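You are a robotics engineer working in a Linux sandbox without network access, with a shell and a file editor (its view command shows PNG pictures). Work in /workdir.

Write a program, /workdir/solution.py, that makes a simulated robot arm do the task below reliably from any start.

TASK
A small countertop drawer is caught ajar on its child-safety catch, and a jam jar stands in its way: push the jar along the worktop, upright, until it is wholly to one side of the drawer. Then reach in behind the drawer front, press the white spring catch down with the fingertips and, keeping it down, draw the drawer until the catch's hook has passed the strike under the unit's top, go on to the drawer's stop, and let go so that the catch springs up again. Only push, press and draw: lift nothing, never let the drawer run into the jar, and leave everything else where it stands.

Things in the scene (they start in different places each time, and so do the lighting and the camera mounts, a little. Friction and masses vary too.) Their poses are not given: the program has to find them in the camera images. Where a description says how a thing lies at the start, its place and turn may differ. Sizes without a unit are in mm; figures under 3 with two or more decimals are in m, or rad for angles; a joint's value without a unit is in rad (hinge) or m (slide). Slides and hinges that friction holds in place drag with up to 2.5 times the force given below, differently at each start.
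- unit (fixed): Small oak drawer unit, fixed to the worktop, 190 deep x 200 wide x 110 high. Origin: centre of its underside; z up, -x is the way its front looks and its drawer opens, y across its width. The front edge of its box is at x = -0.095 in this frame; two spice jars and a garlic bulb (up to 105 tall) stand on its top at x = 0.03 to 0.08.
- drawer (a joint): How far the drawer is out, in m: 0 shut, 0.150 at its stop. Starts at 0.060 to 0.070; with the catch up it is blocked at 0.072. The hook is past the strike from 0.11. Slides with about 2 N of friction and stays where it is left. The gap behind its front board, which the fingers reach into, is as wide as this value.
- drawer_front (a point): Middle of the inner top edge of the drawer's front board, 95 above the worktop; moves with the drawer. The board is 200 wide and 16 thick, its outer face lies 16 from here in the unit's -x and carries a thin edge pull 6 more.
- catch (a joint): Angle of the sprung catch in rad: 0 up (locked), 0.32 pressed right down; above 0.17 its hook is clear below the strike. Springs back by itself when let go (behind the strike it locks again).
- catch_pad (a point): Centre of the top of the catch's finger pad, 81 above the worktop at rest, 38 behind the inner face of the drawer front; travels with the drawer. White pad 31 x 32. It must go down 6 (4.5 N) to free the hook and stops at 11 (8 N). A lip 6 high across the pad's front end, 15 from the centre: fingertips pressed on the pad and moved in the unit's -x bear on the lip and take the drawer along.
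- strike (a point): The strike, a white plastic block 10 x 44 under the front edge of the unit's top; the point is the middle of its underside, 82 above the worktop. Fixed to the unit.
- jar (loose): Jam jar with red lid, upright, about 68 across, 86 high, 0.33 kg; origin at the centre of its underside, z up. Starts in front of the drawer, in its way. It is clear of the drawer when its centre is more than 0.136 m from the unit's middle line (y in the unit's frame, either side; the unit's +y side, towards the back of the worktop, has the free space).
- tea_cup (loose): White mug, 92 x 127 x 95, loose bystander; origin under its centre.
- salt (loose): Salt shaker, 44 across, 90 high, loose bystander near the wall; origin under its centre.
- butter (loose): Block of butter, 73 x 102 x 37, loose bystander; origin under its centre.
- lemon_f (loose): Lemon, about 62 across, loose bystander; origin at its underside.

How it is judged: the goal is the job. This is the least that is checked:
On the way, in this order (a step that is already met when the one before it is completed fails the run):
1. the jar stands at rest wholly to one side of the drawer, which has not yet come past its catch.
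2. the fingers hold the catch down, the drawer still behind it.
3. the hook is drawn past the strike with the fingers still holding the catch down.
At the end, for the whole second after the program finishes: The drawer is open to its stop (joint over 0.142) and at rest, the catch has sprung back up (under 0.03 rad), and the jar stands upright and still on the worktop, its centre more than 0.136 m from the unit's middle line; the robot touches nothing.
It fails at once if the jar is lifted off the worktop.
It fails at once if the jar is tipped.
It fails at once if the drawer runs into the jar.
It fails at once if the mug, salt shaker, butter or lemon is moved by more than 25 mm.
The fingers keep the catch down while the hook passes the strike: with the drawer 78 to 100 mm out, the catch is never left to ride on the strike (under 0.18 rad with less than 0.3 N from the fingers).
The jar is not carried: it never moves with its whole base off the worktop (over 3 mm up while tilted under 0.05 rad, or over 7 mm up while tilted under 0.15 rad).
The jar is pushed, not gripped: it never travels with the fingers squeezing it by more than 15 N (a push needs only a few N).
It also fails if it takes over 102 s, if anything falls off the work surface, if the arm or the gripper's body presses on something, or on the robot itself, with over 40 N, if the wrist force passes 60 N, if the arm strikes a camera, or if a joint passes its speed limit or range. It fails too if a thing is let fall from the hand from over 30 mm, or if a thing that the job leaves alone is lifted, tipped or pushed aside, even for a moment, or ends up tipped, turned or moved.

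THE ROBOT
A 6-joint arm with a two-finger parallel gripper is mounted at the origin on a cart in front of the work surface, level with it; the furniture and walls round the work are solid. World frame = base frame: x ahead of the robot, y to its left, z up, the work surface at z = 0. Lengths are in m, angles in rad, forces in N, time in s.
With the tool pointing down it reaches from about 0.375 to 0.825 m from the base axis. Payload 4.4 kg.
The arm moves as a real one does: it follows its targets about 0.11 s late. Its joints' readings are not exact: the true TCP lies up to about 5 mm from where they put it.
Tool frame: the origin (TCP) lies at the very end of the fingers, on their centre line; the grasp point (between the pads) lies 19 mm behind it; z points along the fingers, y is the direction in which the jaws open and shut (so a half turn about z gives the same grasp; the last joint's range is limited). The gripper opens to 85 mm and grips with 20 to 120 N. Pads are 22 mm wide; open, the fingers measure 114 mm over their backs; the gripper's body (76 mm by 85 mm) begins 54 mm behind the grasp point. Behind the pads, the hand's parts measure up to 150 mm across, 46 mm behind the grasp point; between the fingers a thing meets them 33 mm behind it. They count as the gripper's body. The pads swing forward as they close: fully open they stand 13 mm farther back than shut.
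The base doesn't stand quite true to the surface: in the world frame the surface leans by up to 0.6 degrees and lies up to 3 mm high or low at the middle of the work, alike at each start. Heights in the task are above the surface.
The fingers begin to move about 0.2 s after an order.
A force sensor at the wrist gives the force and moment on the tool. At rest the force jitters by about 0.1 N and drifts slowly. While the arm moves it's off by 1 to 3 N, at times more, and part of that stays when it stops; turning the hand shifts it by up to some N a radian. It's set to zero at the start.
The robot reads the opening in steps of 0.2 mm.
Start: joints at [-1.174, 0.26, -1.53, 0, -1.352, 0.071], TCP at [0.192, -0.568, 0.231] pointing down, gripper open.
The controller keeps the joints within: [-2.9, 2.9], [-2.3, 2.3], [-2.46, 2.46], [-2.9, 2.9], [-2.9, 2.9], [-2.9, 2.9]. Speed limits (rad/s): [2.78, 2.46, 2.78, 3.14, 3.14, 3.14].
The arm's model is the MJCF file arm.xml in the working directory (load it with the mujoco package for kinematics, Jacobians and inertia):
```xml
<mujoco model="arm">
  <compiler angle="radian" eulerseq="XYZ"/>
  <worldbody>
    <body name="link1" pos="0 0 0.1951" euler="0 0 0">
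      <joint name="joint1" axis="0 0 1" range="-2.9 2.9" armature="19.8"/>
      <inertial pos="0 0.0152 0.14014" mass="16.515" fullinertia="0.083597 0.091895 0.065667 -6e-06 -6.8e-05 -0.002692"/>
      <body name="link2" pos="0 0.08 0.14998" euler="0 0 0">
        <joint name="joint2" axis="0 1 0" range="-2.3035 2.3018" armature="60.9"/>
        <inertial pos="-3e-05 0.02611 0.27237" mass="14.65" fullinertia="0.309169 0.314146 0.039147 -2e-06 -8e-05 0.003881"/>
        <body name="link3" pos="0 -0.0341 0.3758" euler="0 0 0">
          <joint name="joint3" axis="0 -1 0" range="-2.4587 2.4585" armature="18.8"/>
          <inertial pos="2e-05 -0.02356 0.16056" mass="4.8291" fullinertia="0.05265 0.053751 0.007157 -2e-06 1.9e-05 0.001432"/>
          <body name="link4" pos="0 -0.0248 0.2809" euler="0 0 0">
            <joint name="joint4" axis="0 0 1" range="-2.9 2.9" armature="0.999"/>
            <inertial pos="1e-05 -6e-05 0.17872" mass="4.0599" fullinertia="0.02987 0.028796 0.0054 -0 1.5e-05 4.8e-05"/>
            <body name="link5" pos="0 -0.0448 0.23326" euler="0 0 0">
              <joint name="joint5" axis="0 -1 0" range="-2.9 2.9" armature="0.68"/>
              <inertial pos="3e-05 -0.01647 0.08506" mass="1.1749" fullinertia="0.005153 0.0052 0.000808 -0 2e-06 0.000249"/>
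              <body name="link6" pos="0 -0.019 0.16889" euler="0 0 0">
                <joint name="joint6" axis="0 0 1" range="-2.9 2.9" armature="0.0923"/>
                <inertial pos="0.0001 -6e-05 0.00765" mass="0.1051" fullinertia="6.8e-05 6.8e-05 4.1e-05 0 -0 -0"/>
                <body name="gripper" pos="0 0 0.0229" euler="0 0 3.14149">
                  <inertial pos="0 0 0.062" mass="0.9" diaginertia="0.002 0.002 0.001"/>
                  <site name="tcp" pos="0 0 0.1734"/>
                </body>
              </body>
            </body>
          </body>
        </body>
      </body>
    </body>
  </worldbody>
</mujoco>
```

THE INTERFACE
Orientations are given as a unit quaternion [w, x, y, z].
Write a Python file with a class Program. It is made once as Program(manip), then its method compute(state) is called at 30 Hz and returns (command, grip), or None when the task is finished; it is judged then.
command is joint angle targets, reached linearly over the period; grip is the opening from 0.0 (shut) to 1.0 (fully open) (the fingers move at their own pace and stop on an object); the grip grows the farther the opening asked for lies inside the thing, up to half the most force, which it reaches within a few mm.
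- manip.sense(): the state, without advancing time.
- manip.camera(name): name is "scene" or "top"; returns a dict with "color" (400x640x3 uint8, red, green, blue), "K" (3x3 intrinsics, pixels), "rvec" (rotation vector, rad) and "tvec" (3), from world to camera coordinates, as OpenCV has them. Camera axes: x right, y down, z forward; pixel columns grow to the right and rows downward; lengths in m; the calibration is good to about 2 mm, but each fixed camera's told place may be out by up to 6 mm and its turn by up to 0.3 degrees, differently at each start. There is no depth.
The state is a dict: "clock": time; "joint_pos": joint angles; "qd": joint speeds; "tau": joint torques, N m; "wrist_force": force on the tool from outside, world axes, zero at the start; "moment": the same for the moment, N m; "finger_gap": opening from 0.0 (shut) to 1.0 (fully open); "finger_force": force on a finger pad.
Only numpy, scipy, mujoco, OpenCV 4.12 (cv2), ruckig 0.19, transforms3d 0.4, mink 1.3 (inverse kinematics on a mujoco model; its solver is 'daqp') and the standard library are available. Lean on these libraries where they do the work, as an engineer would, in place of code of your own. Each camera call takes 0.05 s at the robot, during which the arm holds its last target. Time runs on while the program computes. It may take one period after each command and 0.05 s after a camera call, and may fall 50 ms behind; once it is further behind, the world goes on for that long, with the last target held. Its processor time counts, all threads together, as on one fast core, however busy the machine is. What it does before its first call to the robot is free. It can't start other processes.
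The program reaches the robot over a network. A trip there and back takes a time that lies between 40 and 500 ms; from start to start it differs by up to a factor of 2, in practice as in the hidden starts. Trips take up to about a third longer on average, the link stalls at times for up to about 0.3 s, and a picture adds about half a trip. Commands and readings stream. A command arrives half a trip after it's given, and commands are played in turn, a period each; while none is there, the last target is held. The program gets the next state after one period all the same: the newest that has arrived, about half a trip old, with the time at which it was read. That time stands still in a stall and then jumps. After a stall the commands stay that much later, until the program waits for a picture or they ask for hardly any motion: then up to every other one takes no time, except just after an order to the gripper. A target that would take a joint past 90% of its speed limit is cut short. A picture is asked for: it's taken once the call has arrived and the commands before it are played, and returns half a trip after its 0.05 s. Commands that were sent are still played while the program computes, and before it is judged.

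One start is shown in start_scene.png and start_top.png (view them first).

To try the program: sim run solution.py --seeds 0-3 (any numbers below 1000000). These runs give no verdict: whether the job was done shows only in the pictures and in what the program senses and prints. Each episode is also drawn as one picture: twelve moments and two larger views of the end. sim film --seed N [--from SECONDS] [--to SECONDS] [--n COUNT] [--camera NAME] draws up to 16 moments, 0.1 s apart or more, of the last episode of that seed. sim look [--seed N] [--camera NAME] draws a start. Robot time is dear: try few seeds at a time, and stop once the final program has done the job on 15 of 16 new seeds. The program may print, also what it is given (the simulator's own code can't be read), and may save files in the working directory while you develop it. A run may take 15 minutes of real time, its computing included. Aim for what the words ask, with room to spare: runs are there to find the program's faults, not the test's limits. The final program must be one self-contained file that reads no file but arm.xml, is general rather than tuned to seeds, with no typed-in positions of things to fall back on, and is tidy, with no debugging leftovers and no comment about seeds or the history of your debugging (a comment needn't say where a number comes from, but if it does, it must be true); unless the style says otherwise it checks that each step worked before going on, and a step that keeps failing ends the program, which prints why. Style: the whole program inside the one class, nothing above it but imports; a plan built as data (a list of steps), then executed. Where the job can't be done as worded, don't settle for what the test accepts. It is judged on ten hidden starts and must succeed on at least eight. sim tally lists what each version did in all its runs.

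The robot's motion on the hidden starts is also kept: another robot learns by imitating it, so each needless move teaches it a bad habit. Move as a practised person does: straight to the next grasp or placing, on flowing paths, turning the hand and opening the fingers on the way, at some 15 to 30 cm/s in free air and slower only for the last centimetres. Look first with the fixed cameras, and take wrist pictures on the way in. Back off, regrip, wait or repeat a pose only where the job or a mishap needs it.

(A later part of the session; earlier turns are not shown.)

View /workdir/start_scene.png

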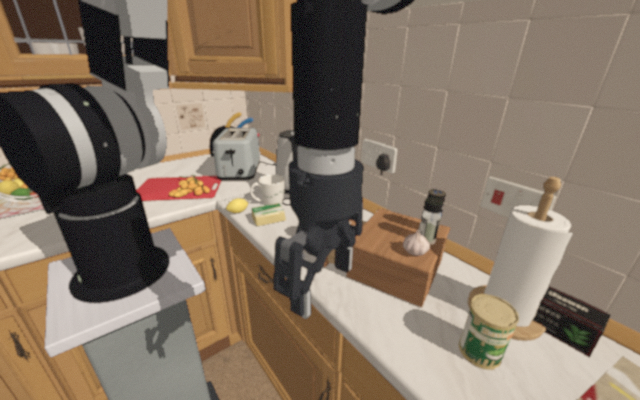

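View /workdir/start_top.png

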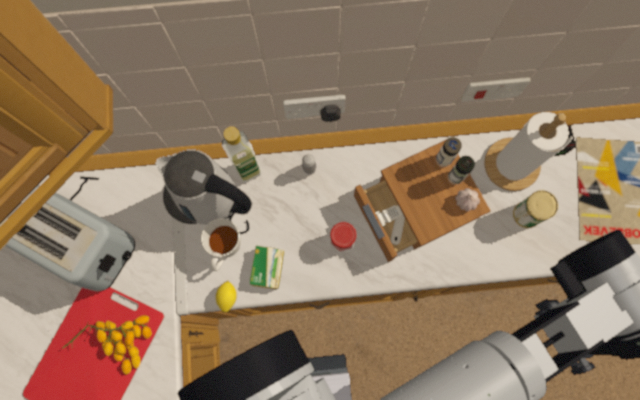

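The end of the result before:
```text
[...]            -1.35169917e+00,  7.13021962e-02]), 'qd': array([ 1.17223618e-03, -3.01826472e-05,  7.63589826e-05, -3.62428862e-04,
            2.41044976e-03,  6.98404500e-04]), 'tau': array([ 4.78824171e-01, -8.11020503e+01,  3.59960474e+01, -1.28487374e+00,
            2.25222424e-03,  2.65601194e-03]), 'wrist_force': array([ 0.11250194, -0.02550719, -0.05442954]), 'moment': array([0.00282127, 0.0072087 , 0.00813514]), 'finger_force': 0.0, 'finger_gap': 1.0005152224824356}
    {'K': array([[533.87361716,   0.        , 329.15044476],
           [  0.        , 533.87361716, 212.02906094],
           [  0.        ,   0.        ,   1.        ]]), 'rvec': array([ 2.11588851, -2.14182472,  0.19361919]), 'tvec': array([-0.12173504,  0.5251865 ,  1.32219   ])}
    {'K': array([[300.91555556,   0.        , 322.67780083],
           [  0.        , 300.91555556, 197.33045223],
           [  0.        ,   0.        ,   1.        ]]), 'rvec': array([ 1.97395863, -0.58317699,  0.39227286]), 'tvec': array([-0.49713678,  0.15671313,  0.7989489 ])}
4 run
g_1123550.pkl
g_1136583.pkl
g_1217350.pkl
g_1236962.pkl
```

```bash
cd /workdir; python -c "
import cv2,numpy as np
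ims=[cv2.imread(f'pics/look_{i}.png') for i in range(1,8)]
print([i.shape for i in ims])
c=[cv2.resize(i[110:320,200:540],None,fx=2.4,fy=2.4,interpolation=cv2.INTER_CUBIC) for i in ims[:6]]
cv2.imwrite('a.png',np.vstack([np.hstack(c[0:2]),np.hstack(c[2:4]),np.hstack(c[4:6])]))
"
```

View /workdir/a.png

View /workdir/pics/look_7.png

```text
[(400, 640, 3), (400, 640, 3), (400, 640, 3), (400, 640, 3), (400, 640, 3), (400, 640, 3), (400, 640, 3)]
```

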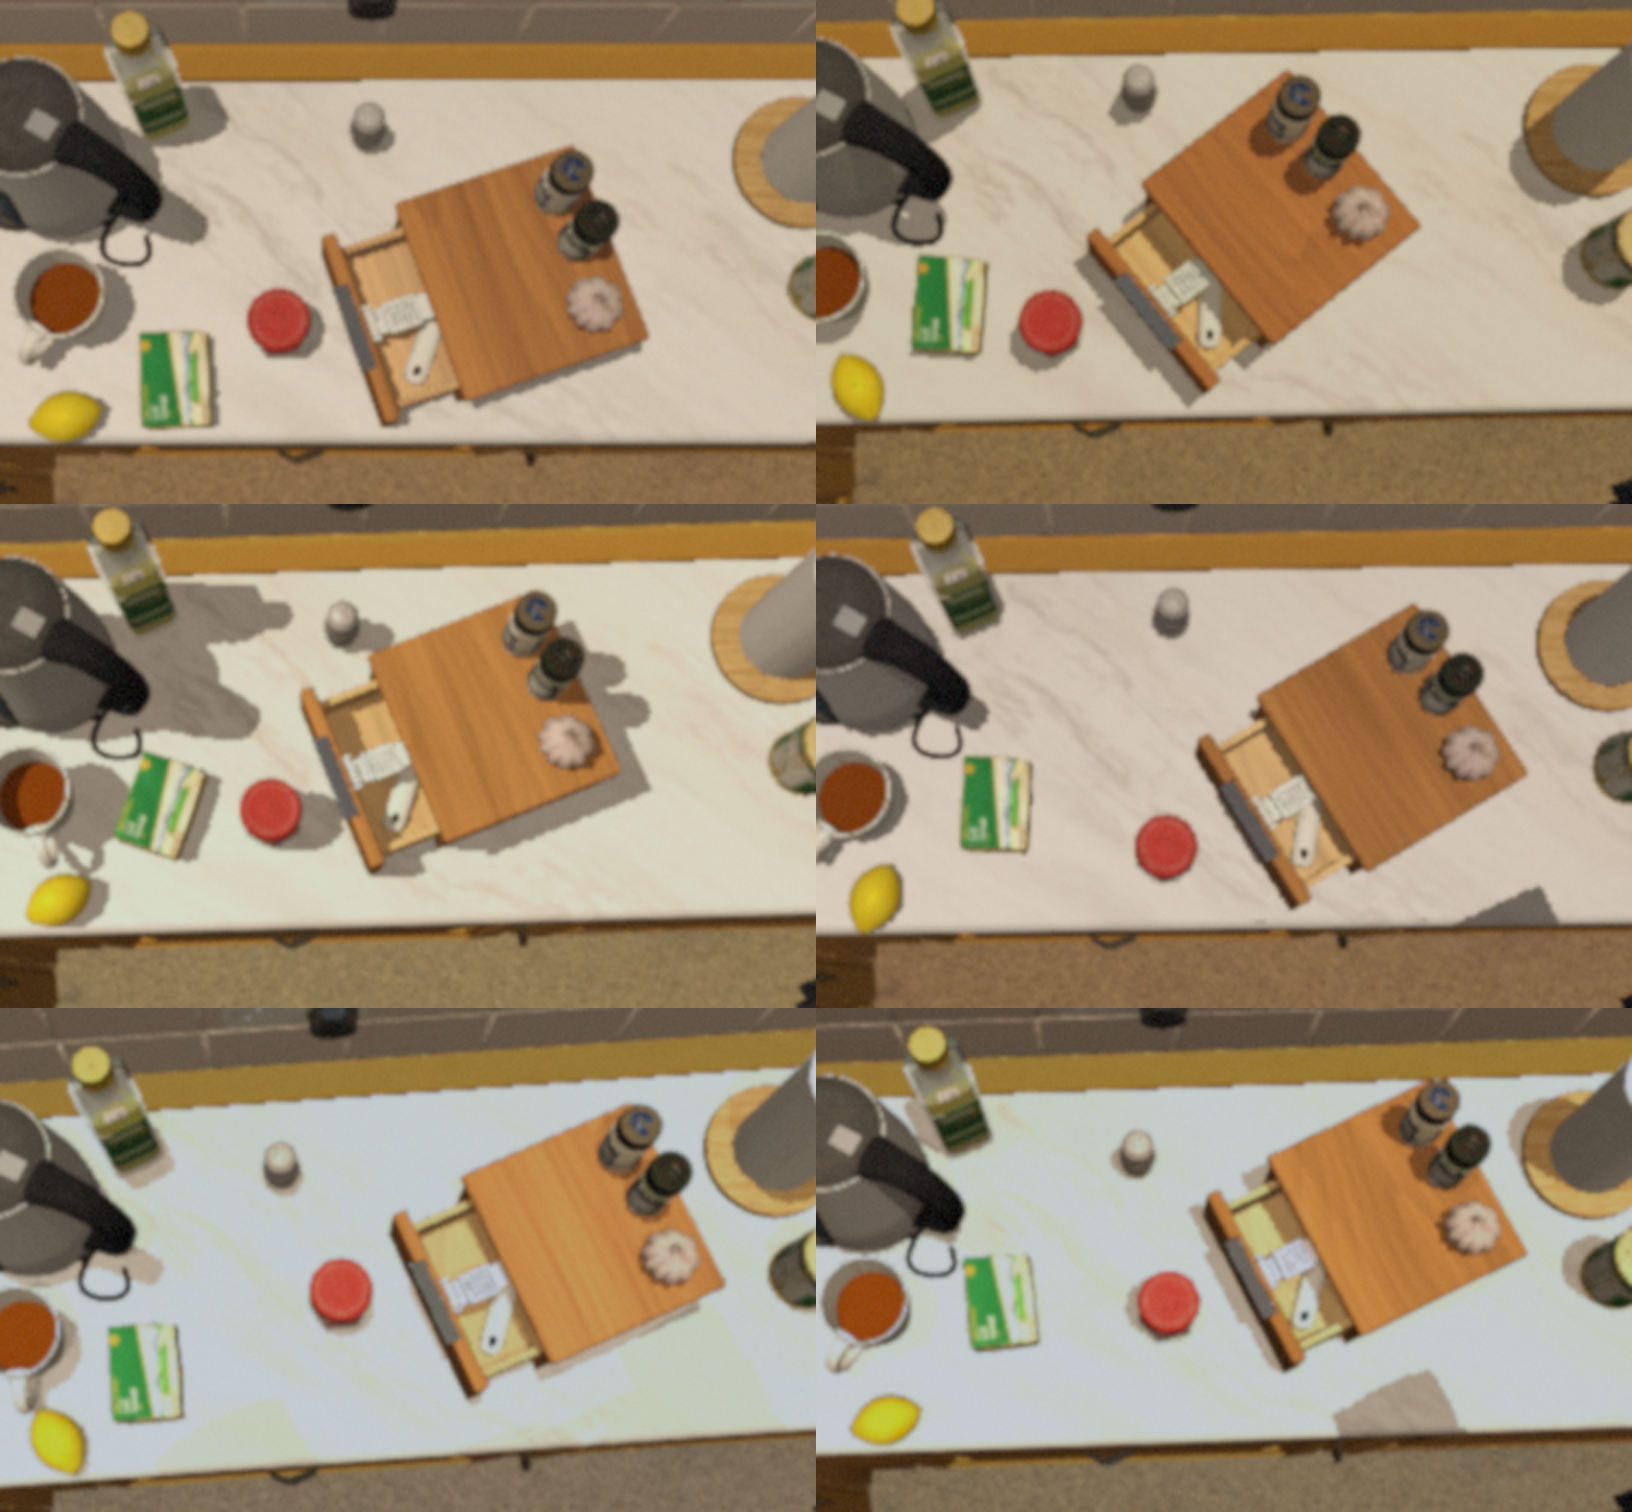

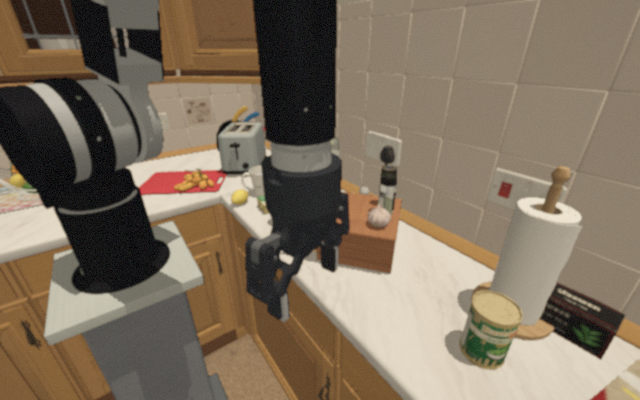

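```bash
cd /workdir; mv data/g_1136583.pkl data/s0.pkl; mv data/g_1236962.pkl data/s1.pkl; mv data/g_1123550.pkl data/s2.pkl; mv data/g_1217350.pkl data/s3.pkl
cat > rect.py <<'E'
import cv2,numpy as np,pickle
def rect(c,z,x0=.3,x1=.8,y0=-.35,y1=.2,r=.0007):
    X,Y=np.meshgrid(np.arange(x1,x0,-r),np.arange(y1,y0,-r),indexing='ij')
    P=np.stack([X,Y,0*X+z],-1)
    R=cv2.Rodrigues(c['rvec'])[0]
    p=(P@R.T+c['tvec'])@c['K'].T
    p=(p[...,:2]/p[...,2:]).astype(np.float32)
    return cv2.remap(c['color'],p,None,cv2.INTER_CUBIC)[...,::-1].copy()
if __name__=='__main__':
  o=[]
  for s in range(4):
    d=pickle.load(open(f'data/s{s}.pkl','rb'))
    for n in('top','scene'):
        c=d[n];R=cv2.Rodrigues(c['rvec'])[0];print(n,-R.T@c['tvec'])
    print(np.std(d['top']['color'].astype(float)-d['top2']['color'])/1.41)
    im=rect(d['top'],.1)
    for x in np.arange(.3,.8,.1):
        for y in np.arange(-.3,.2,.1): cv2.drawMarker(im,(int((.2-y)/.0007),int((.8-x)/.0007)),(255,0,0),0,8)
    o.append(im)
  cv2.imwrite('a.png',np.vstack([np.hstack(o[:2]),np.hstack(o[2:])]))
E
python rect.py
for s in $(seq 10 39); do sim look --seed $s --camera top; done | tail -1
python -c "
import cv2,numpy as np,glob
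import re
fs=sorted(glob.glob('pics/look_*'),key=lambda f:int(re.findall(r'\d+',f)[0]))[7:]
c=[cv2.imread(f)[110:330,190:540] for f in fs]
cv2.imwrite('b.png',np.vstack([np.hstack(c[i:i+5]) for i in range(0,30,5)]))
"; ls pics
```

View /workdir/a.png

View /workdir/b.png

```text
top [ 0.27859929 -0.10472168  1.37530449]
scene [ 0.04057146 -0.81636496  0.49721888]
1.4650555502158107
top [ 0.27835357 -0.11544092  1.37089082]
scene [ 0.05675524 -0.79796357  0.49968978]
1.5161701365953746
top [ 0.2647682  -0.12277922  1.39987502]
scene [ 0.03594896 -0.81660953  0.50583571]
1.4872818014616032
top [ 0.27999326 -0.12323831  1.3947196 ]
scene [ 0.04552267 -0.80490633  0.50997727]
1.4860890190161866
picture: /workdir/pics/look_37.png
look_1.png
look_10.png
look_11.png
look_12.png
look_13.png
look_14.png
look_15.png
look_16.png
look_17.png
look_18.png
look_19.png
look_2.png
look_20.png
look_21.png
look_22.png
look_23.png
look_24.png
look_25.png
look_26.png
look_27.png
look_28.png
look_29.png
look_3.png
look_30.png
look_31.png
look_32.png
look_33.png
look_34.png
look_35.png
look_36.png
look_37.png
look_4.png
look_5.png
look_6.png
look_7.png
look_8.png
look_9.png
```

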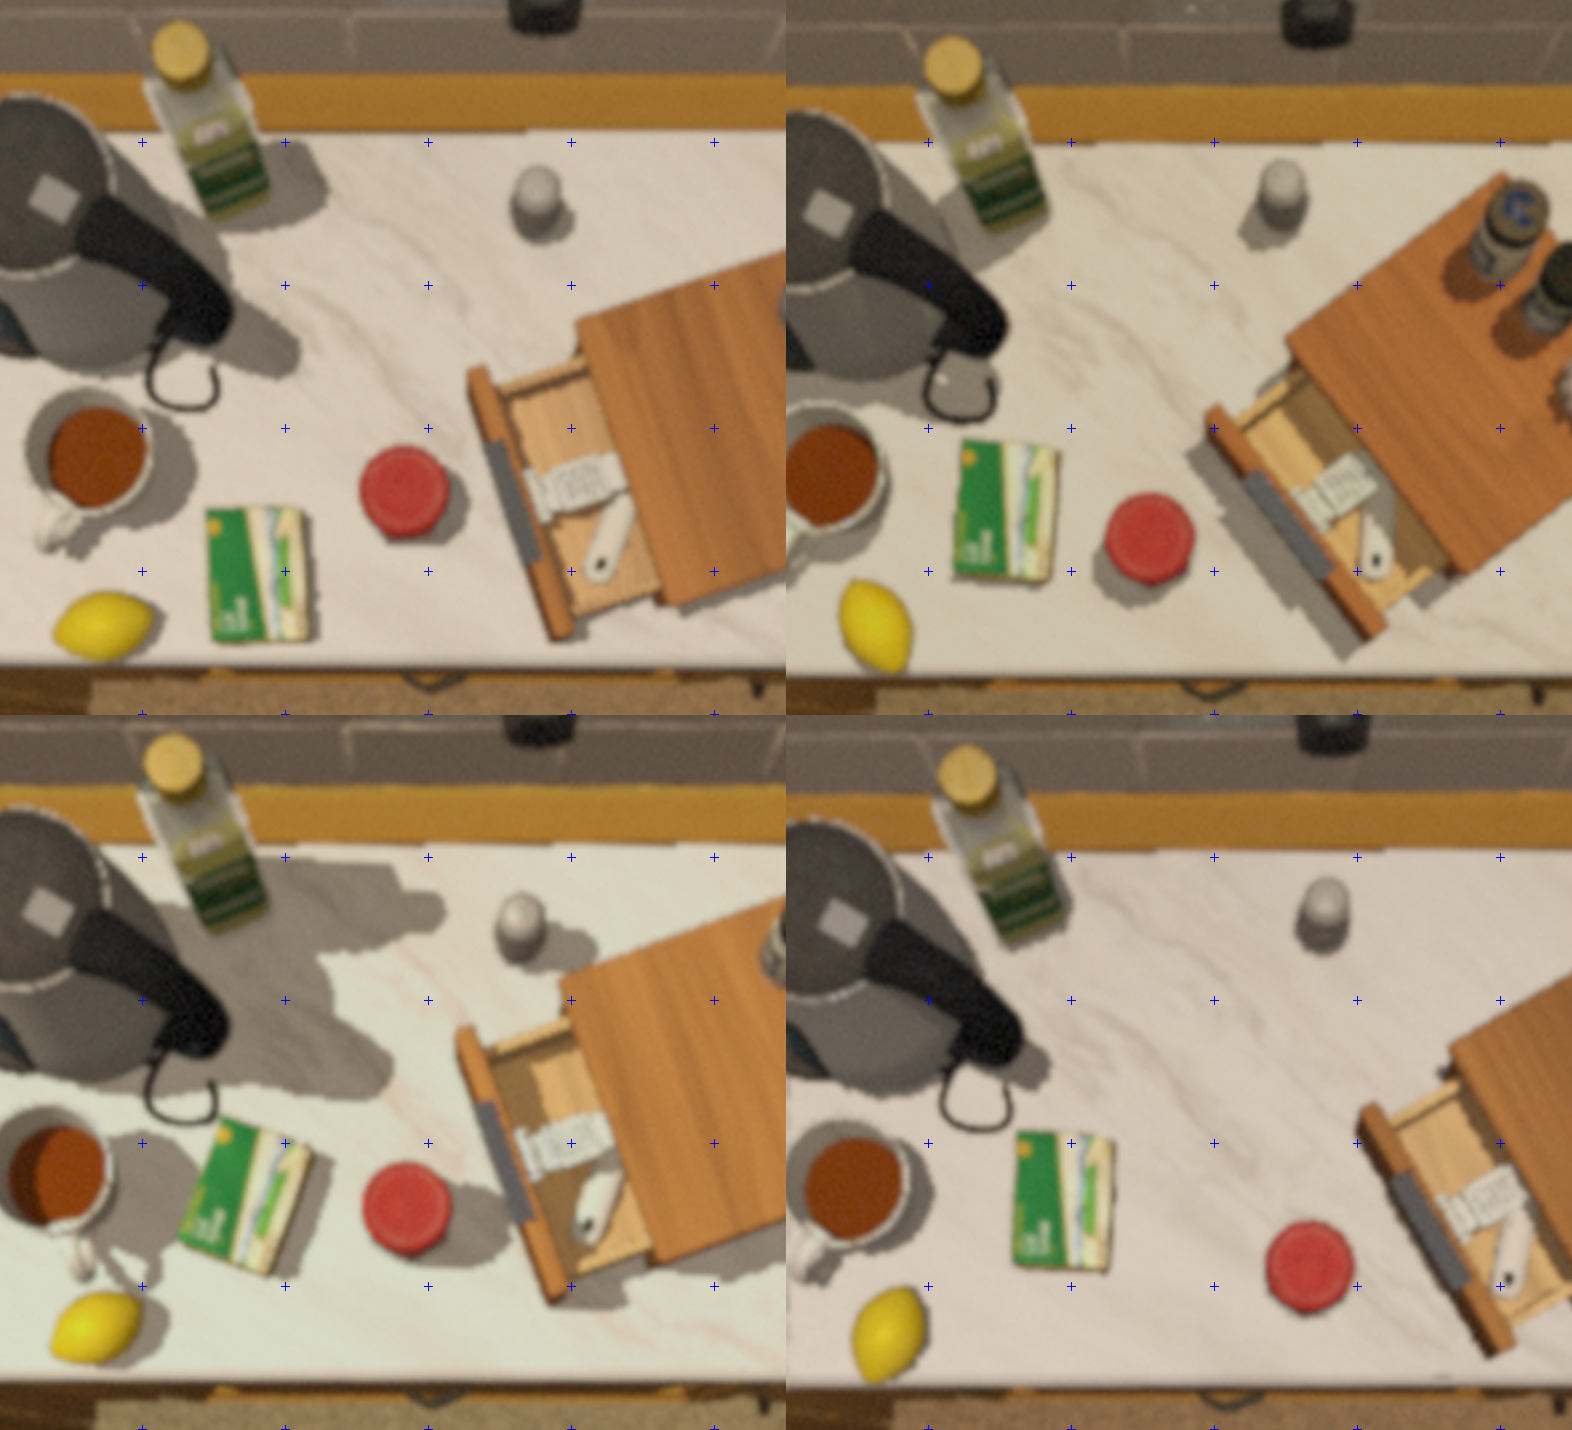

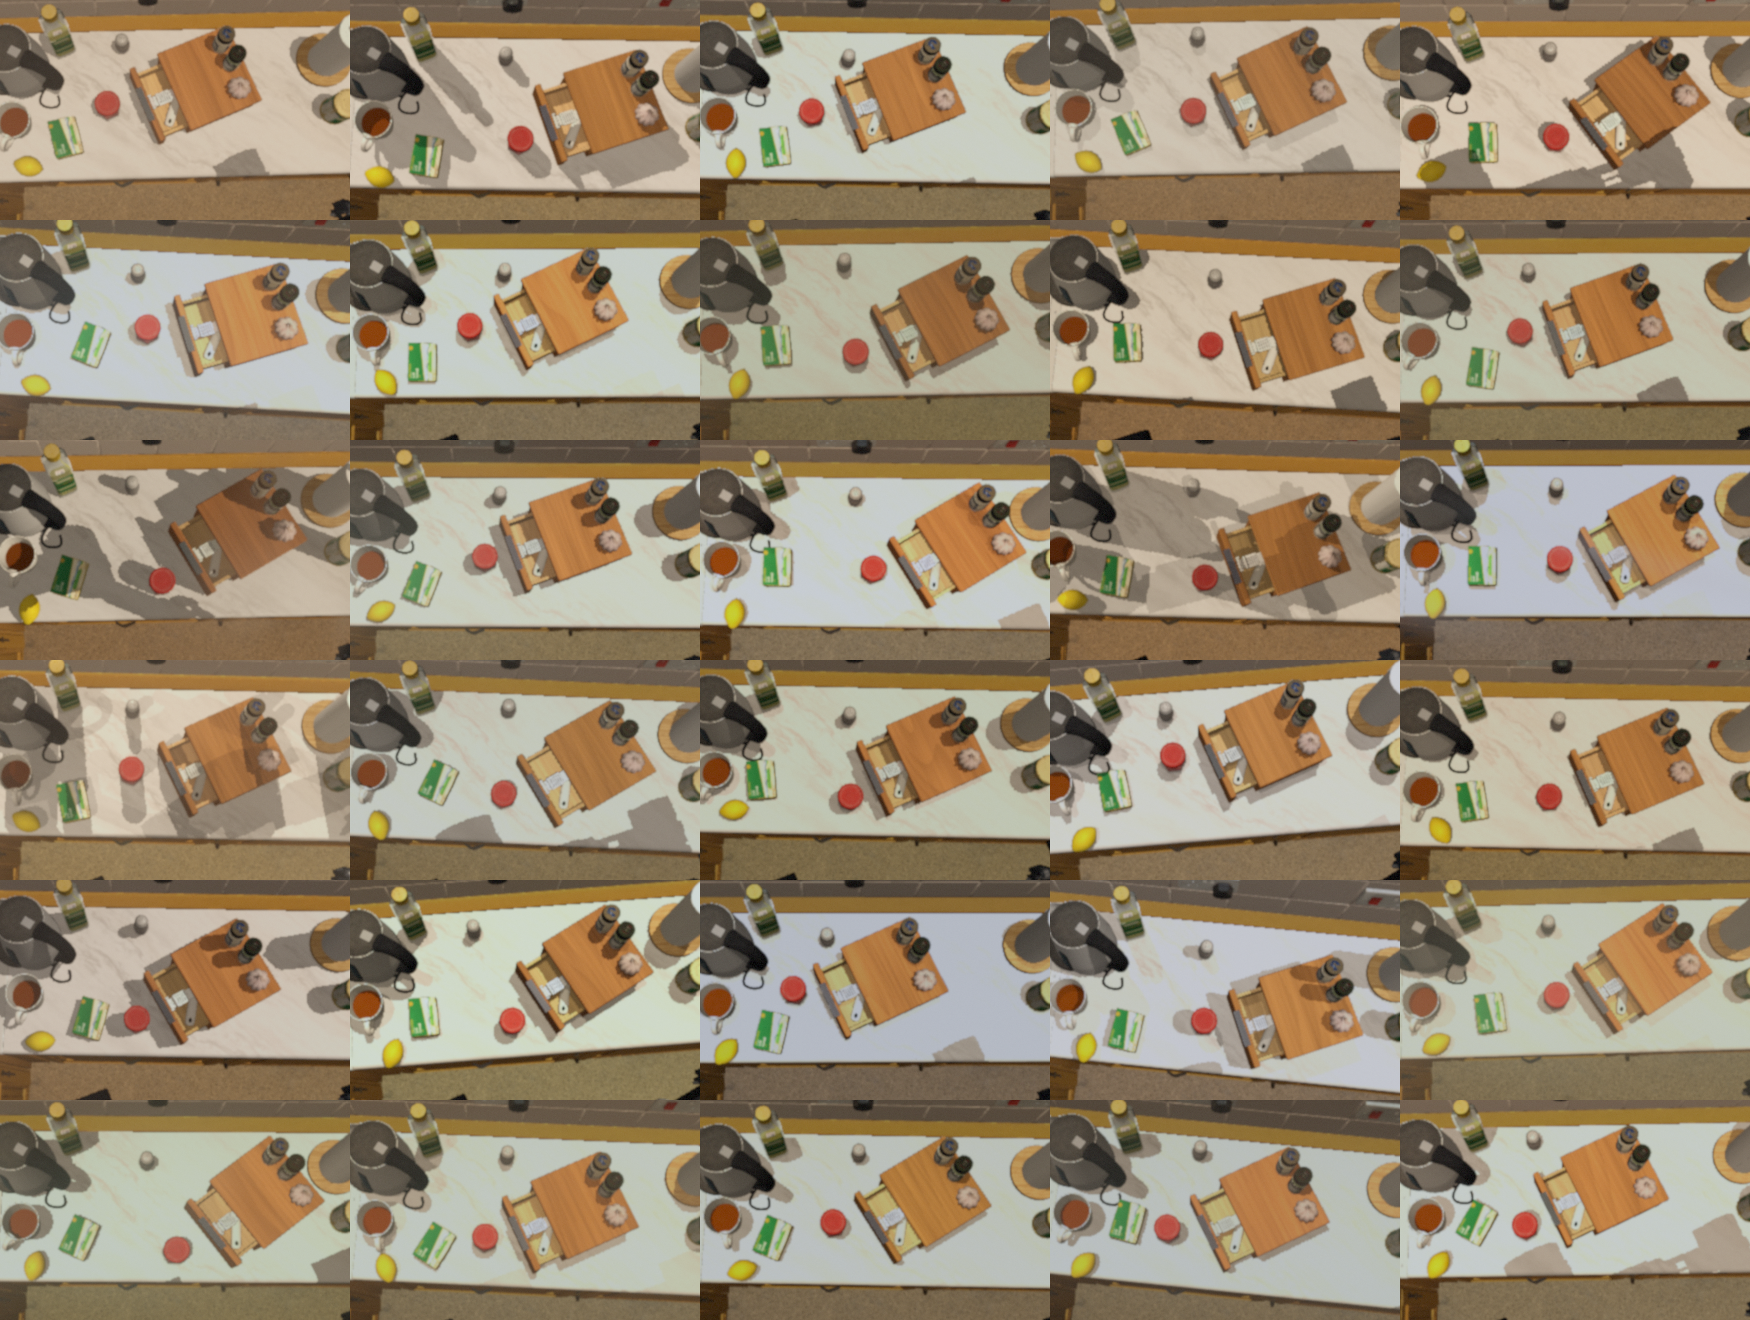

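```bash
cd /workdir; for s in $(seq 40 69); do sim look --seed $s --camera top; done | tail -1
cat > mk.py <<'E'
# approximate calibration of look pictures, by matching to a calibrated one (offline tests only)
import cv2,numpy as np,pickle
sift=cv2.SIFT_create(contrastThreshold=.01)
def feat(im): return sift.detectAndCompute(cv2.resize(cv2.cvtColor(im,cv2.COLOR_RGB2GRAY),None,fx=2,fy=2),None)
P=[];D=[]
for s in range(4):
    c=pickle.load(open(f'data/s{s}.pkl','rb'))['top'];K=c['K'];R=cv2.Rodrigues(c['rvec'])[0];o=-R.T@c['tvec']
    k,d=feat(c['color']);p=[];dd=[]
    for a,b in zip(k,d):
        r=R.T@np.linalg.solve(K,[a.pt[0]/2-.25,a.pt[1]/2-.25,1]);X=o-r*o[2]/r[2]
        if X[0]>.76:
            X=o+r*(.76-o[0])/r[0]
            if X[1]>.3: continue
        elif X[0]<.34 and X[1]<.27: continue
        p.append(X);dd.append(b)
    P.append(np.array(p));D.append(np.array(dd))
out={s:pickle.load(open(f'data/s{s}.pkl','rb'))['top'] for s in range(4)}
for s,i in [(4,5),(5,6)]+[(s,s-2) for s in range(10,70)]:
    im=cv2.imread(f'pics/look_{i}.png')[...,::-1].copy();k,d=feat(im);A=[];B=[]
    for p,dd in zip(P,D):
        for m,n in cv2.BFMatcher().knnMatch(dd,d,k=2):
            if m.distance<.7*n.distance:A.append(p[m.queryIdx]);B.append(np.array(k[m.trainIdx].pt)/2-.25)
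    A=np.array(A);B=np.array(B)
    from scipy.optimize import least_squares
    o0=np.array([.275,-.115,1.385])
    def f(x):
        R=cv2.Rodrigues(x[:3])[0];q=(A-x[3:])@R.T@K.T
        return np.r_[(q[:,:2]/q[:,2:]-B).ravel(),np.tile((x[3:]-o0)/.03,8)]
    r=least_squares(f,np.r_[c['rvec'],o0],loss='soft_l1');r=least_squares(f,r.x,loss='cauchy');x=r.x
    out[s]=dict(color=im,K=K,rvec=x[:3],tvec=-cv2.Rodrigues(x[:3])[0]@x[3:]);print(s,len(A),np.median(abs(r.fun)).round(2),x[3:].round(3),end=' | ')
pickle.dump(out,open('data/all.pkl','wb'))
E
python mk.py
python -c "
import cv2,numpy as np,pickle
from rect import rect
A=pickle.load(open('data/all.pkl','rb'));o=[]
for s in (20,23,32,16):
    im=rect(A[s],.09,.3,.76,-.5,.2,.0013);f=im[...,::-1].astype(float)+4
    w=np.median(f.reshape(-1,3),0);n=f/w
    g=lambda a:cv2.cvtColor(np.clip(a,0,255).astype(np.uint8),cv2.COLOR_GRAY2BGR)
    o.append(np.hstack([im,g(100+np.log(n[...,0]/n[...,1])*250),g(60+np.log(n[...,1]/n[...,2])*400)]))
cv2.imwrite('a.png',np.vstack(o))
"
```

View /workdir/a.png

```text
picture: /workdir/pics/look_67.png
4 1108 1.9 [ 0.286 -0.124  1.376] | 5 1018 2.02 [ 0.265 -0.122  1.407] | 10 1073 2.01 [ 0.272 -0.123  1.406] | 11 818 1.91 [ 0.27  -0.121  1.373] | 12 1085 1.9 [ 0.27  -0.131  1.406] | 13 1140 1.99 [ 0.287 -0.134  1.378] | 14 854 1.99 [ 0.269 -0.13   1.371] | 15 937 2.07 [ 0.271 -0.134  1.372] | 16 1118 1.95 [ 0.263 -0.127  1.404] | 17 1084 2.06 [ 0.283 -0.116  1.371] | 18 1020 1.77 [ 0.262 -0.132  1.405] | 19 1127 1.96 [ 0.271 -0.133  1.403] | 20 448 2.26 [ 0.28  -0.11   1.391] | 21 946 2.15 [ 0.278 -0.132  1.403] | 22 1083 1.92 [ 0.283 -0.128  1.405] | 23 700 1.37 [ 0.269 -0.116  1.401] | 24 958 1.87 [ 0.285 -0.125  1.382] | 25 602 1.83 [ 0.263 -0.113  1.399] | 26 1002 1.81 [ 0.276 -0.142  1.392] | 27 997 1.9 [ 0.266 -0.13   1.411] | 28 970 1.95 [ 0.262 -0.13   1.377] | 29 1182 1.66 [ 0.283 -0.126  1.391] | 30 774 2.03 [ 0.259 -0.111  1.402] | 31 880 2.08 [ 0.25  -0.115  1.4  ] | 32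 1030 1.75 [ 0.277 -0.121  1.392] | 33 771 1.84 [ 0.283 -0.136  1.39 ] | 34 1047 2.16 [ 0.29  -0.124  1.386] | 35 1007 1.67 [ 0.28  -0.116  1.385] | 36 1044 1.94 [ 0.263 -0.125  1.389] | 37 1140 1.59 [ 0.279 -0.11   1.394] | 38 1100 1.84 [ 0.271 -0.139  1.372] | 39 995 1.88 [ 0.279 -0.135  1.395] | 40 1009 1.73 [ 0.27  -0.135  1.373] | 41 1121 1.71 [ 0.268 -0.123  1.384] | 42 918 1.9 [ 0.265 -0.138  1.384] | 43 1112 1.88 [ 0.285 -0.115  1.396] | 44 869 2.03 [ 0.281 -0.127  1.393] | 45 832 1.8 [ 0.275 -0.125  1.387] | 46 894 2.06 [ 0.261 -0.115  1.378] | 47 1175 1.84 [ 0.274 -0.136  1.369] | 48 1029 1.92 [ 0.275 -0.118  1.406] | 49 854 1.83 [ 0.269 -0.118  1.389] | 50 1109 1.21 [ 0.284 -0.112  1.398] | 51 951 1.7 [ 0.275 -0.119  1.381] | 52 728 1.76 [ 0.273 -0.114  1.394] | 53 1158 2.03 [ 0.27  -0.139  1.387] | 54 1045 1.96 [ 0.267 -0.118  1.405] | 55 920 1.93 [ 0.253 -0.111  1.382] | 56 928 2.03 [ 0.278 -0.121  1.403] | 57 1009 1.79 [ 0.264 -0.129  1.387] | 58 903 1.98 [ 0.286 -0.124  1.398] | 59 1062 1.87 [ 0.272 -0.113  1.399] | 60 936 1.67 [ 0.286 -0.133  1.376] | 61 1189 1.86 [ 0.272 -0.115  1.38 ] | 62 960 1.87 [ 0.28  -0.133  1.383] | 63 961 1.99 [ 0.274 -0.116  1.404] | 64 1118 1.73 [ 0.287 -0.13   1.388] | 65 756 2.14 [ 0.282 -0.121  1.393] | 66 1044 1.71 [ 0.285 -0.13   1.406] | 67 947 1.84 [ 0.285 -0.137  1.406] | 68 749 2.12 [ 0.283 -0.132  1.4  ] | 69 1049 2.0 [ 0.289 -0.143  1.4  ] |
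```

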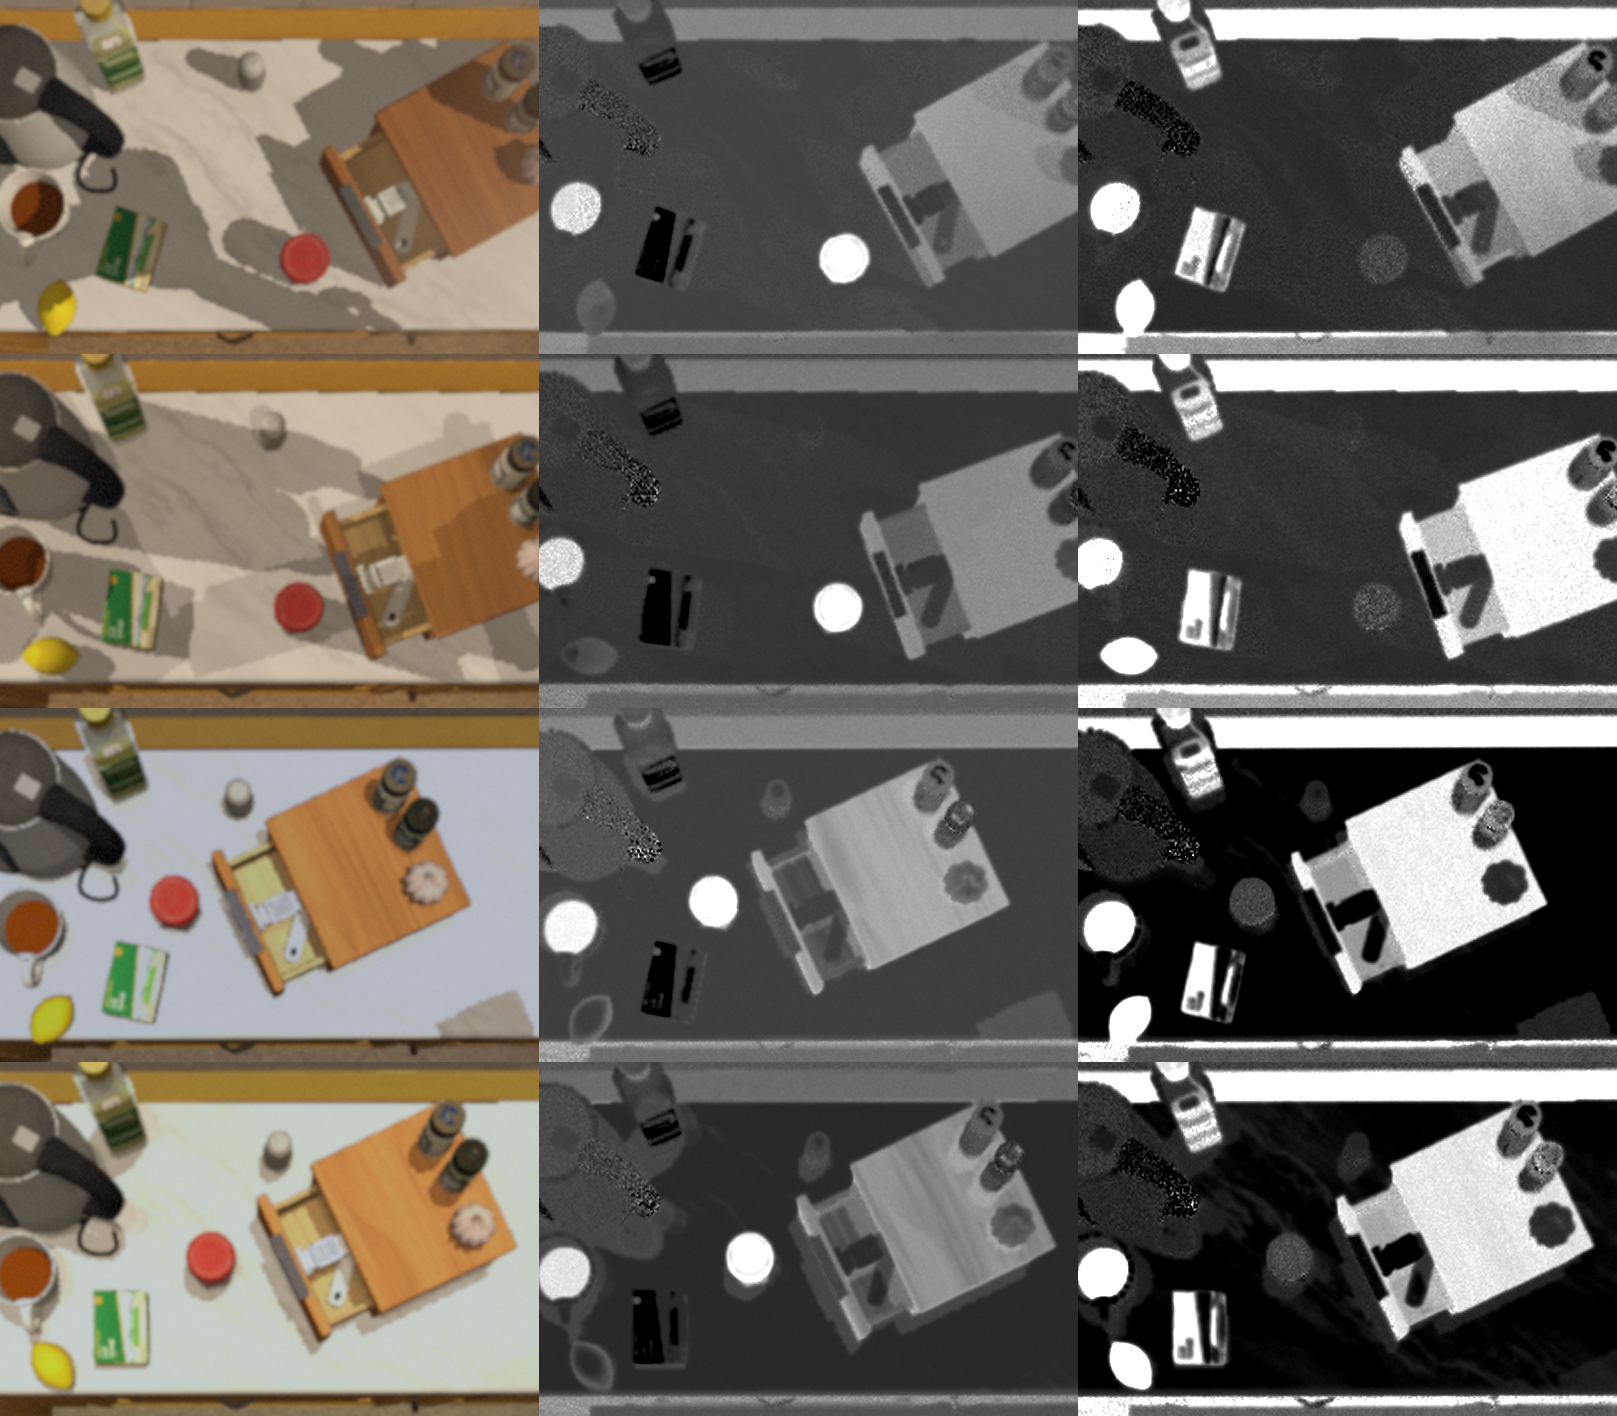

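```bash
cd /workdir; cat > vis.py <<'E'
import cv2
import numpy as np
from scipy import ndimage
from scipy.optimize import least_squares


class Program:
    UNIT_HALF_DEPTH, UNIT_HALF_WIDTH, UNIT_HEIGHT = 0.095, 0.100, 0.110
    BOARD_THICKNESS, BOARD_HEIGHT, PULL_DEPTH = 0.016, 0.095, 0.006
    AJAR = 0.065
    JAR_RADIUS, JAR_HEIGHT, LID_RADIUS = 0.034, 0.086, 0.031
    BUTTER_HEIGHT = 0.037
    MAP_ORIGIN, MAP_SHAPE, CELL = np.array([0.25, -0.65]), (280, 500), 0.002

    @staticmethod
    def _rot(angle):
        c, s = np.cos(angle), np.sin(angle)
        return np.array([[c, -s], [s, c]])

    def _prep(self, view):
        view = dict(view)
        view["R"] = cv2.Rodrigues(np.asarray(view["rvec"], float))[0]
        rgb = view["color"].astype(np.float32) + 6.0
        plan = self._sample(view, rgb, self.grid[::4, ::4], 0.0).reshape(-1, 3)
        grey = plan[plan.max(1) < 1.4 * plan.min(1)]
        view["rgb"] = rgb / np.median(grey, axis=0)
        view["ratio"] = np.log(view["rgb"][..., :2] / view["rgb"][..., 1:])
        return view

    def __init__(self):
        self.grid = self.MAP_ORIGIN + self.CELL * np.indices(self.MAP_SHAPE).transpose(1, 2, 0)

    @staticmethod
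    def _sample(view, image, xy, height):
        """Values of a picture at a 2-D array of world points at one height."""
        cam = xy @ view["R"][:, :2].T + (view["R"][:, 2] * height + view["tvec"])
        pix = cam @ view["K"].T
        pix = (pix[..., :2] / pix[..., 2:]).astype(np.float32)
        return cv2.remap(image, pix, None, cv2.INTER_LINEAR, borderMode=cv2.BORDER_REPLICATE)

    def _edges(self, view, image, points, normals, height, reach):
        """Move each point along its normal to where the picture falls most steeply."""
        steps = np.arange(-reach, reach, 0.00025)
        lines = points[:, None] + steps[:, None] * normals[..., None, :]
        slope = ndimage.gaussian_filter1d(self._sample(view, image, lines, height), 5, axis=1, order=1, mode="nearest")
        return points + steps[slope.argmin(1), None] * normals

    def _find_jar(self, view):
        """Centre of the round red lid, or None if it can't be seen."""
        ratio = self._sample(view, view["ratio"], self.grid, self.JAR_HEIGHT)
        red = ((ratio[..., 0] > 0.4) & (ratio[..., 1] < 0.4 * ratio[..., 0])).astype(np.float32)
        radius = self.CELL * np.hypot(*np.mgrid[-24:25, -24:25])
        disc, ring = radius < self.LID_RADIUS, (radius > 0.038) & (radius < 0.048)
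        score = cv2.filter2D(red, -1, disc / disc.sum() - ring / ring.sum())
        self.js=score.max()
        if score.max() < 0.4:
            return None
        centre = self.grid[np.unravel_index(score.argmax(), score.shape)]
        redness = view["rgb"][..., 0] - view["rgb"][..., 1]
        angles = np.linspace(0, 2 * np.pi, 60, endpoint=False)
        rays = np.c_[np.cos(angles), np.sin(angles)]
        for reach in (0.014, 0.007):
            rim = self._edges(view, redness, centre + self.LID_RADIUS * rays, rays, self.JAR_HEIGHT, reach)
            fit = least_squares(lambda c: np.linalg.norm(rim - c, axis=1) - self.LID_RADIUS, centre, loss="cauchy", f_scale=0.001)
            centre = fit.x
        self.jf=fit.fun; self.rim=rim
        return centre if np.mean(np.abs(fit.fun) < 0.002) > 0.5 else None

    def _match_unit(self, view, jar):
        """Rough (x, y, yaw) of the unit: an oak square and a bar, with the bar towards the jar."""
        grid = self.grid[::2, ::2]
        ratio = self._sample(view, view["ratio"], grid, self.UNIT_HEIGHT)
        oak = ((ratio[..., 0] > 0.2) & (ratio[..., 1] > 0.2)).astype(np.float32)
        offsets = 2 * self.CELL * np.mgrid[-56:57, -56:57].transpose(1, 2, 0)
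        inner = -self.UNIT_HALF_DEPTH - self.AJAR
        best = (-np.inf, None)
        for yaw in np.radians(np.arange(-180, 180, 5)):
            x, y = (offsets @ self._rot(yaw)).transpose(2, 0, 1)
            wood = (abs(y) < self.UNIT_HALF_WIDTH) & ((abs(x) < self.UNIT_HALF_DEPTH) | ((x < inner) & (x > inner - self.BOARD_THICKNESS)))
            around = (abs(y) < self.UNIT_HALF_WIDTH + 0.02) & (x > inner - 0.035) & (x < self.UNIT_HALF_DEPTH + 0.02) & ~wood
            score = cv2.filter2D(oak, -1, (wood - 0.6 * around) / wood.sum(), borderType=cv2.BORDER_CONSTANT)
            jar_x, jar_y = ((jar - grid) @ self._rot(yaw)).transpose(2, 0, 1)
            score[(jar_x > inner) | (abs(jar_y) > 0.15)] = 0.0
            if score.max() > best[0]:
                best = (score.max(), np.r_[grid[np.unravel_index(score.argmax(), score.shape)], yaw])
        self.us=best[0]
        return best[1] if best[0] > 0.5 else None

    def _unit_outline(self, pose):
        """Edges seen from above, as (world points, outward normal, height)."""
        depth, width, top, board = self.UNIT_HALF_DEPTH, self.UNIT_HALF_WIDTH, self.UNIT_HEIGHT, self.BOARD_HEIGHT
        inner = -depth - pose[3]
        outer = inner - self.BOARD_THICKNESS
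        edges = [((-depth, -0.085), (-depth, 0.085), (-1, 0), top, 24),
                 ((depth, -0.09), (depth, 0.0), (1, 0), top, 16),
                 ((-0.085, width), (0.06, width), (0, 1), top, 20),
                 ((-0.085, -width), (0.085, -width), (0, -1), top, 20)]
        for side in (-1, 1):
            edges += [((inner, side * 0.055), (inner, side * 0.08), (1, 0), board, 6),
                      ((outer, side * 0.055), (outer, side * 0.09), (-1, 0), board, 6),
                      ((outer + 0.005, side * width), (inner - 0.005, side * width), (0, side), board, 4)]
        turn = self._rot(pose[2])
        return [(pose[:2] + np.linspace(a, b, count) @ turn.T, turn @ normal, height) for a, b, normal, height, count in edges]

    def _find_unit(self, view, jar):
        """(x, y, yaw, drawer opening) fitted to the edges of the oak, or None."""
        rough = self._match_unit(view, jar)
        if rough is None:
            return None
        pose = np.r_[rough, self.AJAR]
        oak = (view["rgb"][..., 0] - view["rgb"][..., 1])
        for reach in (0.012, 0.007, 0.005):
            seen = [self._edges(view, oak, *edge, reach) for edge in self._unit_outline(pose)]
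            fit = least_squares(lambda p: np.concatenate([(found - points) @ normal for found, (points, normal, _) in zip(seen, self._unit_outline(p))]), pose, loss="soft_l1", f_scale=0.001)
            pose = fit.x
        self.uf=[np.median((f-p)@n) for f,(p,n,_) in zip(seen,self._unit_outline(pose))];self.ui=np.mean(np.abs(fit.fun) < 0.0025)
        return pose if np.mean(np.abs(fit.fun) < 0.0025) > 0.6 else None
E
cat > tv.py <<'E'
import pickle,time,numpy as np,cv2
from vis import Program
np.set_printoptions(precision=1,suppress=True,linewidth=200)
A=pickle.load(open('data/all.pkl','rb'));p=Program()
for s,c in A.items():
    t=time.process_time();v=p._prep(c);j=p._find_jar(v);u=p._find_unit(v,j);t=time.process_time()-t
    print(s,'%.2f js %.2f %.1f us %.2f %.2f'%(t,p.js,np.median(p.jf)*1e3,p.us,p.ui),u*[1e3,1e3,57.3,1e3],(j-u[:2])@p._rot(u[2])*1e3+[111+u[3]*1e3,0],np.array(p.uf)*1e3)
E
python tv.py
```

```text
Traceback (most recent call last):
  File "/workdir/tv.py", line 7, in <module>
    print(s,'%.2f js %.2f %.1f us %.2f %.2f'%(t,p.js,np.median(p.jf)*1e3,p.us,p.ui),u*[1e3,1e3,57.3,1e3],(j-u[:2])@p._rot(u[2])*1e3+[111+u[3]*1e3,0],np.array(p.uf)*1e3)
                                                                                    ~^~~~~~~~~~~~~~~~~~~
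TypeError: can't multiply sequence by non-int of type 'NoneType'
```

```bash
cd /workdir; cat > t1.py <<'E'
import pickle,time,numpy as np,cv2
from vis import Program
np.set_printoptions(precision=3,suppress=True,linewidth=200)
A=pickle.load(open('data/all.pkl','rb'));p=Program()
for s in range(4):
    v=p._prep(A[s]);j=p._find_jar(v);print(j,p._match_unit(v,j),p.us);print(p._find_unit(v,j),getattr(p,'ui',0),np.array(getattr(p,'uf',0))*1e3)
    u=p._match_unit(v,j)
    if s==0: cv2.imwrite('a.png',cv2.resize(np.hstack([np.clip(50+500*(v['rgb'][...,0]-v['rgb'][...,1]),0,255)[160:300,290:490],np.clip(50+300*v['ratio'][...,0],0,255)[160:300,290:490]]),None,fx=4,fy=4))
E
python t1.py
```

View /workdir/a.png

```text
[ 0.459 -0.083] [ 0.506 -0.322 -1.222] 0.7453344
None 0.49107142857142855 [ 0.981  2.792  3.565  3.408  0.647  1.605 -0.116  1.576  0.929 -0.009]
[ 0.425 -0.054] [ 0.538 -0.286 -0.873] 0.7410167
[ 0.536 -0.286 -0.914  0.061] 0.6428571428571429 [ 1.018  2.218  3.149  3.588 -0.477 -0.023 -1.834  0.189 -0.068 -1.415]
[ 0.458 -0.084] [ 0.542 -0.314 -1.222] 0.7196734
None 0.49107142857142855 [0.925 3.327 3.512 3.492 0.5   2.    0.128 1.984 1.141 0.248]
[ 0.416 -0.167] [ 0.522 -0.394 -1.047] 0.7499806
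None 0.5 [ 1.173  3.081  2.902  3.737 -0.225  0.093 -1.594 -0.032 -0.723 -1.155]
[ WARN:0@1.610] global loadsave.cpp:1063 imwrite_ Unsupported depth image for selected encoder is fallbacked to CV_8U.
```

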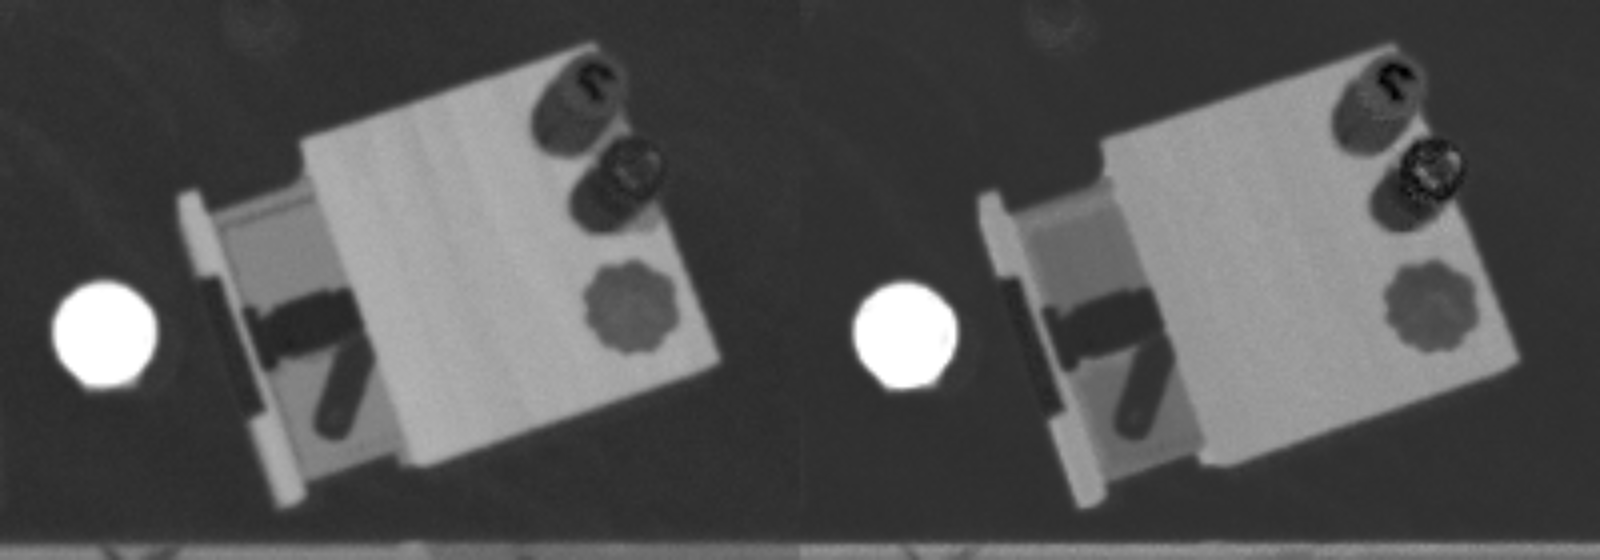

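```bash
cd /workdir; python - <<'E'
s=open('vis.py').read()
s=s.replace("((depth, -0.09), (depth, 0.0)","((depth+.003, -0.09), (depth+.003, 0.0)").replace("((-0.085, width), (0.06, width)","((-0.085, width+.003), (0.06, width+.003)").replace("((-0.085, -width), (0.085, -width)","((-0.085, -width-.003), (0.085, -width-.003)")
s=s.replace('oak = (view["rgb"][..., 0] - view["rgb"][..., 1])','oak = view["ratio"][..., 0]')
open('vis.py','w').write(s)
E
python tv.py
```

```text
0 0.48 js 1.00 0.6 us 0.75 0.88 [ 503.  -323.8  -71.3   65.6] [-66.1  35.6] [ 0.6  0.7  2.3  1.8  1.2  2.3  0.2  2.3  1.7 -0.1]
1 0.40 js 0.99 0.3 us 0.74 0.89 [ 535.1 -285.4  -52.5   61.3] [-78.4  53.9] [ 0.3  0.5  1.   1.   1.1  2.5 -2.   1.4  2.6 -2. ]
2 0.43 js 1.00 0.5 us 0.72 0.69 [ 545.9 -314.5  -69.4   63.9] [-71.9  -1.6] [0.8 2.2 2.4 2.7 0.9 2.8 0.8 2.6 2.  0.9]
3 0.29 js 0.99 0.3 us 0.75 0.87 [ 522.9 -395.2  -59.5   60. ] [-80.2  23.7] [ 0.9  1.9  1.2  1.5  1.7  4.2 -2.6  1.7  3.9 -1.4]
4 0.29 js 1.00 0.7 us 0.76 0.71 [ 544.4 -421.3  -69.5   64.8] [-75.6  53.4] [ 1.   2.   2.   2.5  1.4  3.9 -0.9  2.8  3.6 -0.4]
5 0.33 js 1.00 0.8 us 0.74 0.91 [ 564.6 -409.6  -65.4   58.8] [-82.3  18. ] [ 1.   1.8  1.6  1.4  1.2  3.7 -1.   1.5  1.2 -1. ]
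10 0.28 js 0.99 0.7 us 0.74 0.78 [ 575.  -324.   -68.1   63.8] [-81.3  43.7] [0.8 1.1 2.3 2.5 0.8 2.8 0.9 2.3 2.4 0.4]
11 0.30 js 1.00 0.6 us 0.73 0.81 [ 546.8 -427.4  -70.7   60. ] [-72.5 -12.5] [ 0.7  0.5  1.8  1.8  2.7  4.6 -0.9  2.5  4.4 -0.6]
Traceback (most recent call last):
  File "/workdir/tv.py", line 7, in <module>
    print(s,'%.2f js %.2f %.1f us %.2f %.2f'%(t,p.js,np.median(p.jf)*1e3,p.us,p.ui),u*[1e3,1e3,57.3,1e3],(j-u[:2])@p._rot(u[2])*1e3+[111+u[3]*1e3,0],np.array(p.uf)*1e3)
                                                                                    ~^~~~~~~~~~~~~~~~~~~
TypeError: can't multiply sequence by non-int of type 'NoneType'
```

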